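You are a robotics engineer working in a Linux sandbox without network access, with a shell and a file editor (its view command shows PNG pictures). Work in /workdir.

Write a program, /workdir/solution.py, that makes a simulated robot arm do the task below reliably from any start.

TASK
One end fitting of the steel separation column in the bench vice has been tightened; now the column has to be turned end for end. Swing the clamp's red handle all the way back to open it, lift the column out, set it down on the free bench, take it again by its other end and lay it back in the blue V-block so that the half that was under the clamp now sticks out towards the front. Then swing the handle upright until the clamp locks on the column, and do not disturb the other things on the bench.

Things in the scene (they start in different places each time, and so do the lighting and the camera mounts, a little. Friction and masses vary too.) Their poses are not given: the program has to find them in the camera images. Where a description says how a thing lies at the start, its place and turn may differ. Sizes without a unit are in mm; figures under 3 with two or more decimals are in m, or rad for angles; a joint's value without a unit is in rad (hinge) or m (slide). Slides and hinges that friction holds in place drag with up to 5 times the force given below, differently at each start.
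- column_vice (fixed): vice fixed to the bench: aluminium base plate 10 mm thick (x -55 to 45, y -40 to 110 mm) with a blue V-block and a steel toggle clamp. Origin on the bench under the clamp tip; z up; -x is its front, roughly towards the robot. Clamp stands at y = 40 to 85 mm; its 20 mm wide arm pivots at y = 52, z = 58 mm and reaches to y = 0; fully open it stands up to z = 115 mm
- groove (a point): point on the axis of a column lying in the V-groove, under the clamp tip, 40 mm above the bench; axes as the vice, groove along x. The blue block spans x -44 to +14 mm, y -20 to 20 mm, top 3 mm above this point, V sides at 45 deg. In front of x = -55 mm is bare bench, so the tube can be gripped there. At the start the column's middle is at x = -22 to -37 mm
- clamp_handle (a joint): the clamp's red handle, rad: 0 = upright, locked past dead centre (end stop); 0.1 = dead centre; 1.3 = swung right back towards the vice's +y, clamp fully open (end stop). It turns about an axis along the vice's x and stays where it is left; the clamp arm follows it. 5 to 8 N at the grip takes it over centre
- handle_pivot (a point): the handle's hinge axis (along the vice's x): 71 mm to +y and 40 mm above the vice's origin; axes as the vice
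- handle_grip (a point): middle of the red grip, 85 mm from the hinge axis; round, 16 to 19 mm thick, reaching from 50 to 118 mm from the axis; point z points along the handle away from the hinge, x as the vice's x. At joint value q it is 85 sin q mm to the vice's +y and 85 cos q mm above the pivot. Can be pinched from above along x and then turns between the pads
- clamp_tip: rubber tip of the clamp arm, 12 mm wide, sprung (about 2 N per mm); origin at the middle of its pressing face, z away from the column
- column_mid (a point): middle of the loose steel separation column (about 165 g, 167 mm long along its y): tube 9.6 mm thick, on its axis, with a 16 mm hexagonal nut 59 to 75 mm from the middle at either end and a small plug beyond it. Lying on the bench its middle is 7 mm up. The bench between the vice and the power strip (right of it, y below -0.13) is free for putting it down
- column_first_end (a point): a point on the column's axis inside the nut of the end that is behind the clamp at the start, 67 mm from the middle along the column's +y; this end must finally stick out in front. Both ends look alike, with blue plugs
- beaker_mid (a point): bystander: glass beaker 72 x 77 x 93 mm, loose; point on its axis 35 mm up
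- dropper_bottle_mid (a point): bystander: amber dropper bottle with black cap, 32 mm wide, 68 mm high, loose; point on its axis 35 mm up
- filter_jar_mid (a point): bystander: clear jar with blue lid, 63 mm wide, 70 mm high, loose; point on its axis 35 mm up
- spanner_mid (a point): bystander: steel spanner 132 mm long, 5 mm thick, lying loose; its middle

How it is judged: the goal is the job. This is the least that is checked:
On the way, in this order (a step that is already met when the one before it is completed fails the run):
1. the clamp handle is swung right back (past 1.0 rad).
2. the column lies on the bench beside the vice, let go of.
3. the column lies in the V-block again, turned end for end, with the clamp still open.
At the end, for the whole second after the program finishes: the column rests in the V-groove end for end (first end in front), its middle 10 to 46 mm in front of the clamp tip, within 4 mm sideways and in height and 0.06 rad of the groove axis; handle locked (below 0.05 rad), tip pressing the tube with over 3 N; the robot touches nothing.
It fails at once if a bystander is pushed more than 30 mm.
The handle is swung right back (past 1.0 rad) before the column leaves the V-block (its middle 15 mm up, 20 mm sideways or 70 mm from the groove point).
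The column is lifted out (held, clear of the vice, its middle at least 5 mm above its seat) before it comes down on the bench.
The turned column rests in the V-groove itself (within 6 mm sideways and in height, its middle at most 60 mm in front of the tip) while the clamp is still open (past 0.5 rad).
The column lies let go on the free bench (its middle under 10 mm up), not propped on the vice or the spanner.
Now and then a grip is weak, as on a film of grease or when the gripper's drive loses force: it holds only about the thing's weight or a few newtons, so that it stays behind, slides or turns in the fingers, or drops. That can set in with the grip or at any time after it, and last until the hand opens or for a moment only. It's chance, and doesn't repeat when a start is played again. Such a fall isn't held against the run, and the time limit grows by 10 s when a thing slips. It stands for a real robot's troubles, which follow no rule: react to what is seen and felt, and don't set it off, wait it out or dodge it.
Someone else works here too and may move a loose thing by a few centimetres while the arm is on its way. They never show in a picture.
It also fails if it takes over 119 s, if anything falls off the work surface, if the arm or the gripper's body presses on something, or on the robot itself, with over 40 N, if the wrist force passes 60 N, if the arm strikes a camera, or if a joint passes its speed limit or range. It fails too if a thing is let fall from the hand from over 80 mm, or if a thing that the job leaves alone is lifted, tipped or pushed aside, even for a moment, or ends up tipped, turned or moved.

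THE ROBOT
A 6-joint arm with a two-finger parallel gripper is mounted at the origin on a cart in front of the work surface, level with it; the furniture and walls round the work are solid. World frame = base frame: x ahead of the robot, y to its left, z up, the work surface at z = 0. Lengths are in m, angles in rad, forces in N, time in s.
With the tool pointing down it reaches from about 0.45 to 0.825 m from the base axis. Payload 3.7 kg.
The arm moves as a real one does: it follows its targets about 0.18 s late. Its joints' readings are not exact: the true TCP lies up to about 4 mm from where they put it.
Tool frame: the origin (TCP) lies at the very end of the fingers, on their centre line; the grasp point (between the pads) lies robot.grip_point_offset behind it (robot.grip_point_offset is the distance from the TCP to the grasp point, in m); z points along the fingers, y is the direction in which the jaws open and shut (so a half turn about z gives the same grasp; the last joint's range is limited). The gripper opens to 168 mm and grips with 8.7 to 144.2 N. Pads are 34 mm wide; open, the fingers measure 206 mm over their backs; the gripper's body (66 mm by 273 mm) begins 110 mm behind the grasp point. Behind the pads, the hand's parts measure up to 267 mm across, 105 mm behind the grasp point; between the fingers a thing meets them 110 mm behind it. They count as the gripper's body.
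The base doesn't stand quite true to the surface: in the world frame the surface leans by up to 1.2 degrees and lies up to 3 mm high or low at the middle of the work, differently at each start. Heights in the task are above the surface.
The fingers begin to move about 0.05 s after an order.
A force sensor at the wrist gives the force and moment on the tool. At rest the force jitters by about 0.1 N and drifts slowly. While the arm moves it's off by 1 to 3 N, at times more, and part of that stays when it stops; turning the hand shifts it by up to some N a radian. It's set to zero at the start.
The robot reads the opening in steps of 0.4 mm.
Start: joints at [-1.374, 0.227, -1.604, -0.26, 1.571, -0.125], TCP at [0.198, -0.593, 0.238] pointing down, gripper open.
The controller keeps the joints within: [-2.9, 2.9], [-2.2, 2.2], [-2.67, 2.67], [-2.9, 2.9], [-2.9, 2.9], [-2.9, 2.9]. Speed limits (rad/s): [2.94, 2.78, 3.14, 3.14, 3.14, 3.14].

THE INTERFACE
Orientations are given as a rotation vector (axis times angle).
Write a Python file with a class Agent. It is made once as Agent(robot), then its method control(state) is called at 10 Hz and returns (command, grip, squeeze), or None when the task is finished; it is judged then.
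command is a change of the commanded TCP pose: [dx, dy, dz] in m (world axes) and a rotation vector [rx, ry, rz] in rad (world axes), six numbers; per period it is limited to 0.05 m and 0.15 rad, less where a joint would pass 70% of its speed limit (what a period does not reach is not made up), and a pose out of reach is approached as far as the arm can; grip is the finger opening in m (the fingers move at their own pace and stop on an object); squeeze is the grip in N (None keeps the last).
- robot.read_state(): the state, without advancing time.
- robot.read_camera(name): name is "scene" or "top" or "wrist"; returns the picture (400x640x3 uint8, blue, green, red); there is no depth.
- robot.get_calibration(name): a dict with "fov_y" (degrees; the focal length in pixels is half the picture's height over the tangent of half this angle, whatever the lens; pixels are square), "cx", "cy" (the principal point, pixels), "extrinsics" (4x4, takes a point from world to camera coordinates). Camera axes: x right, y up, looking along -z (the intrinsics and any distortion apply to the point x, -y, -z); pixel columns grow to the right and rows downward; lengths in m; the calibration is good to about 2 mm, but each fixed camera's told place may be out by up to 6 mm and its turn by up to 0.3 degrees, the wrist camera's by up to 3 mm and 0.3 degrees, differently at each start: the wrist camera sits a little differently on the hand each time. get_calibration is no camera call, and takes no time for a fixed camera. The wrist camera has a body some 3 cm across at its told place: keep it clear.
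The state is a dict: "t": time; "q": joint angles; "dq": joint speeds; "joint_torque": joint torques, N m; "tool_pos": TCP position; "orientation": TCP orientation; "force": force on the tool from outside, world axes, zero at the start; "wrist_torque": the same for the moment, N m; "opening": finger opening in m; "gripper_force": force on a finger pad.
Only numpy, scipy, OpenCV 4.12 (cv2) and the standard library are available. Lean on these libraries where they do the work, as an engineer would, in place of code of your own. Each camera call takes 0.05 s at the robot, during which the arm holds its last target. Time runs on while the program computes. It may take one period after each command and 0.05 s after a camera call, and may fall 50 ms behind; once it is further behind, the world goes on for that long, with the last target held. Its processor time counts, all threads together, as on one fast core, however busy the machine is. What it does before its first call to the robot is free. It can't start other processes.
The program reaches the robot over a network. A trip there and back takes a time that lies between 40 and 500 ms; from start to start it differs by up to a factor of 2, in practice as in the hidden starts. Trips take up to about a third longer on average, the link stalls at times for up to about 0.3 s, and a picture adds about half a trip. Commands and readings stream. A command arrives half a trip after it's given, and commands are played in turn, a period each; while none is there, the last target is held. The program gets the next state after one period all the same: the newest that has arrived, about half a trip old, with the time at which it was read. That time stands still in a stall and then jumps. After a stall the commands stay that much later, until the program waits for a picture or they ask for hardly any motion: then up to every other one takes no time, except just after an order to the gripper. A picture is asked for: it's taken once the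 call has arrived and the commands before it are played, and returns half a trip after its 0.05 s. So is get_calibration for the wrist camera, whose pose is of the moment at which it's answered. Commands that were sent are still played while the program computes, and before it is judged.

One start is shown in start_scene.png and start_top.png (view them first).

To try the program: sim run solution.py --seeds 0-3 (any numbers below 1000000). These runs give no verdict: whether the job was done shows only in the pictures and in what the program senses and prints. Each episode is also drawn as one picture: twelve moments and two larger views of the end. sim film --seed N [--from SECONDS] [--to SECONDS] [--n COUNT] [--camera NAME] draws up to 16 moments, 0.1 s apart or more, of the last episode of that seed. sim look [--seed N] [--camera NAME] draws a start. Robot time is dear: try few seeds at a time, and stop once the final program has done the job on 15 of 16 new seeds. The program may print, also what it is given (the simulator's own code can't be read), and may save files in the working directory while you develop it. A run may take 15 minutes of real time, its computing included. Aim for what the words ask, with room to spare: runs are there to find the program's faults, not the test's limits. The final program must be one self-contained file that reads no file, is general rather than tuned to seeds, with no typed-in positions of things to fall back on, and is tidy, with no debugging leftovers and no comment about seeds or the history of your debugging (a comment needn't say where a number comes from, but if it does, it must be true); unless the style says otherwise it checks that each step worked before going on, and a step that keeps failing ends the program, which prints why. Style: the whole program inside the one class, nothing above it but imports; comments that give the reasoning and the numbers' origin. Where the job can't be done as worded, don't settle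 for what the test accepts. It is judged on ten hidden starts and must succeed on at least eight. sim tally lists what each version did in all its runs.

View /workdir/start_scene.png

View /workdir/start_top.png

```bash
cd /workdir; ls -la; sim --help; sim run --help; sim film --help; sim look --help; nproc; python3 -V
```

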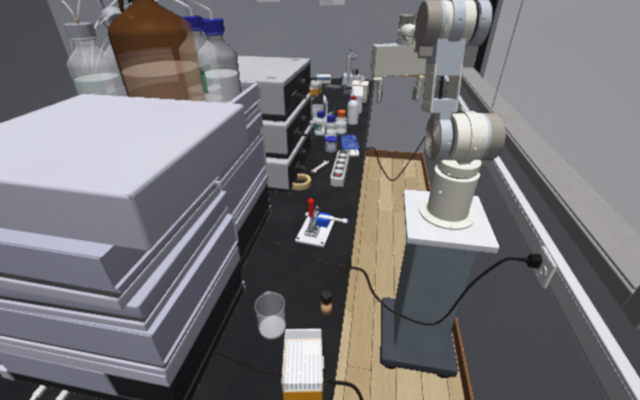

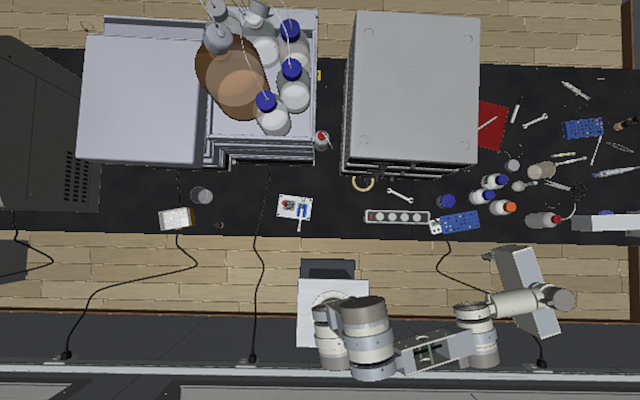

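```text
total 716
drwxr-xr-x  3 agent agent   4096 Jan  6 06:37 .
drwxr-xr-x 23 root  root    4096 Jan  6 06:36 ..
drwxr-xr-x  2 agent agent   4096 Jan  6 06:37 pics
-rw-r--r--  1 agent agent 341368 Jan  1  1970 start_scene.png
-rw-r--r--  1 agent agent 373350 Jan  1  1970 start_top.png
usage: sim [-h] {run,look,film,tally} ...

positional arguments:
  {run,look,film,tally}

options:
  -h, --help            show this help message and exit
usage: sim run [-h] [--seeds SEEDS] [--film] program

positional arguments:
  program

options:
  -h, --help     show this help message and exit
  --seeds SEEDS
  --film
usage: sim film [-h] [--seed SEED] [--from START] [--to STOP] [--n N]
                [--camera CAMERA]

options:
  -h, --help       show this help message and exit
  --seed SEED
  --from START
  --to STOP
  --n N
  --camera CAMERA
usage: sim look [-h] [--seed SEED] [--camera CAMERA]

options:
  -h, --help       show this help message and exit
  --seed SEED
  --camera CAMERA
4
Python 3.13.15
```

```bash
cd /workdir; sim look --seed 1 --camera wrist; sim look --seed 1 --camera top; sim look --seed 2 --camera top; sim look --seed 2; ls pics; sim tally; python3 -c "import cv2,scipy,numpy;print(cv2.__version__,scipy.__version__,numpy.__version__)"; python3 -c "import matplotlib"
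```

```text
picture: /workdir/pics/look_1.png
picture: /workdir/pics/look_2.png
picture: /workdir/pics/look_3.png
picture: /workdir/pics/look_4.png
look_1.png
look_2.png
look_3.png
look_4.png
no runs yet
4.12.0 1.16.1 2.3.5
Traceback (most recent call last):
  File "<string>", line 1, in <module>
    import matplotlib
ModuleNotFoundError: No module named 'matplotlib'
```

View /workdir/pics/look_1.png

View /workdir/pics/look_2.png

View /workdir/pics/look_3.png

View /workdir/pics/look_4.png

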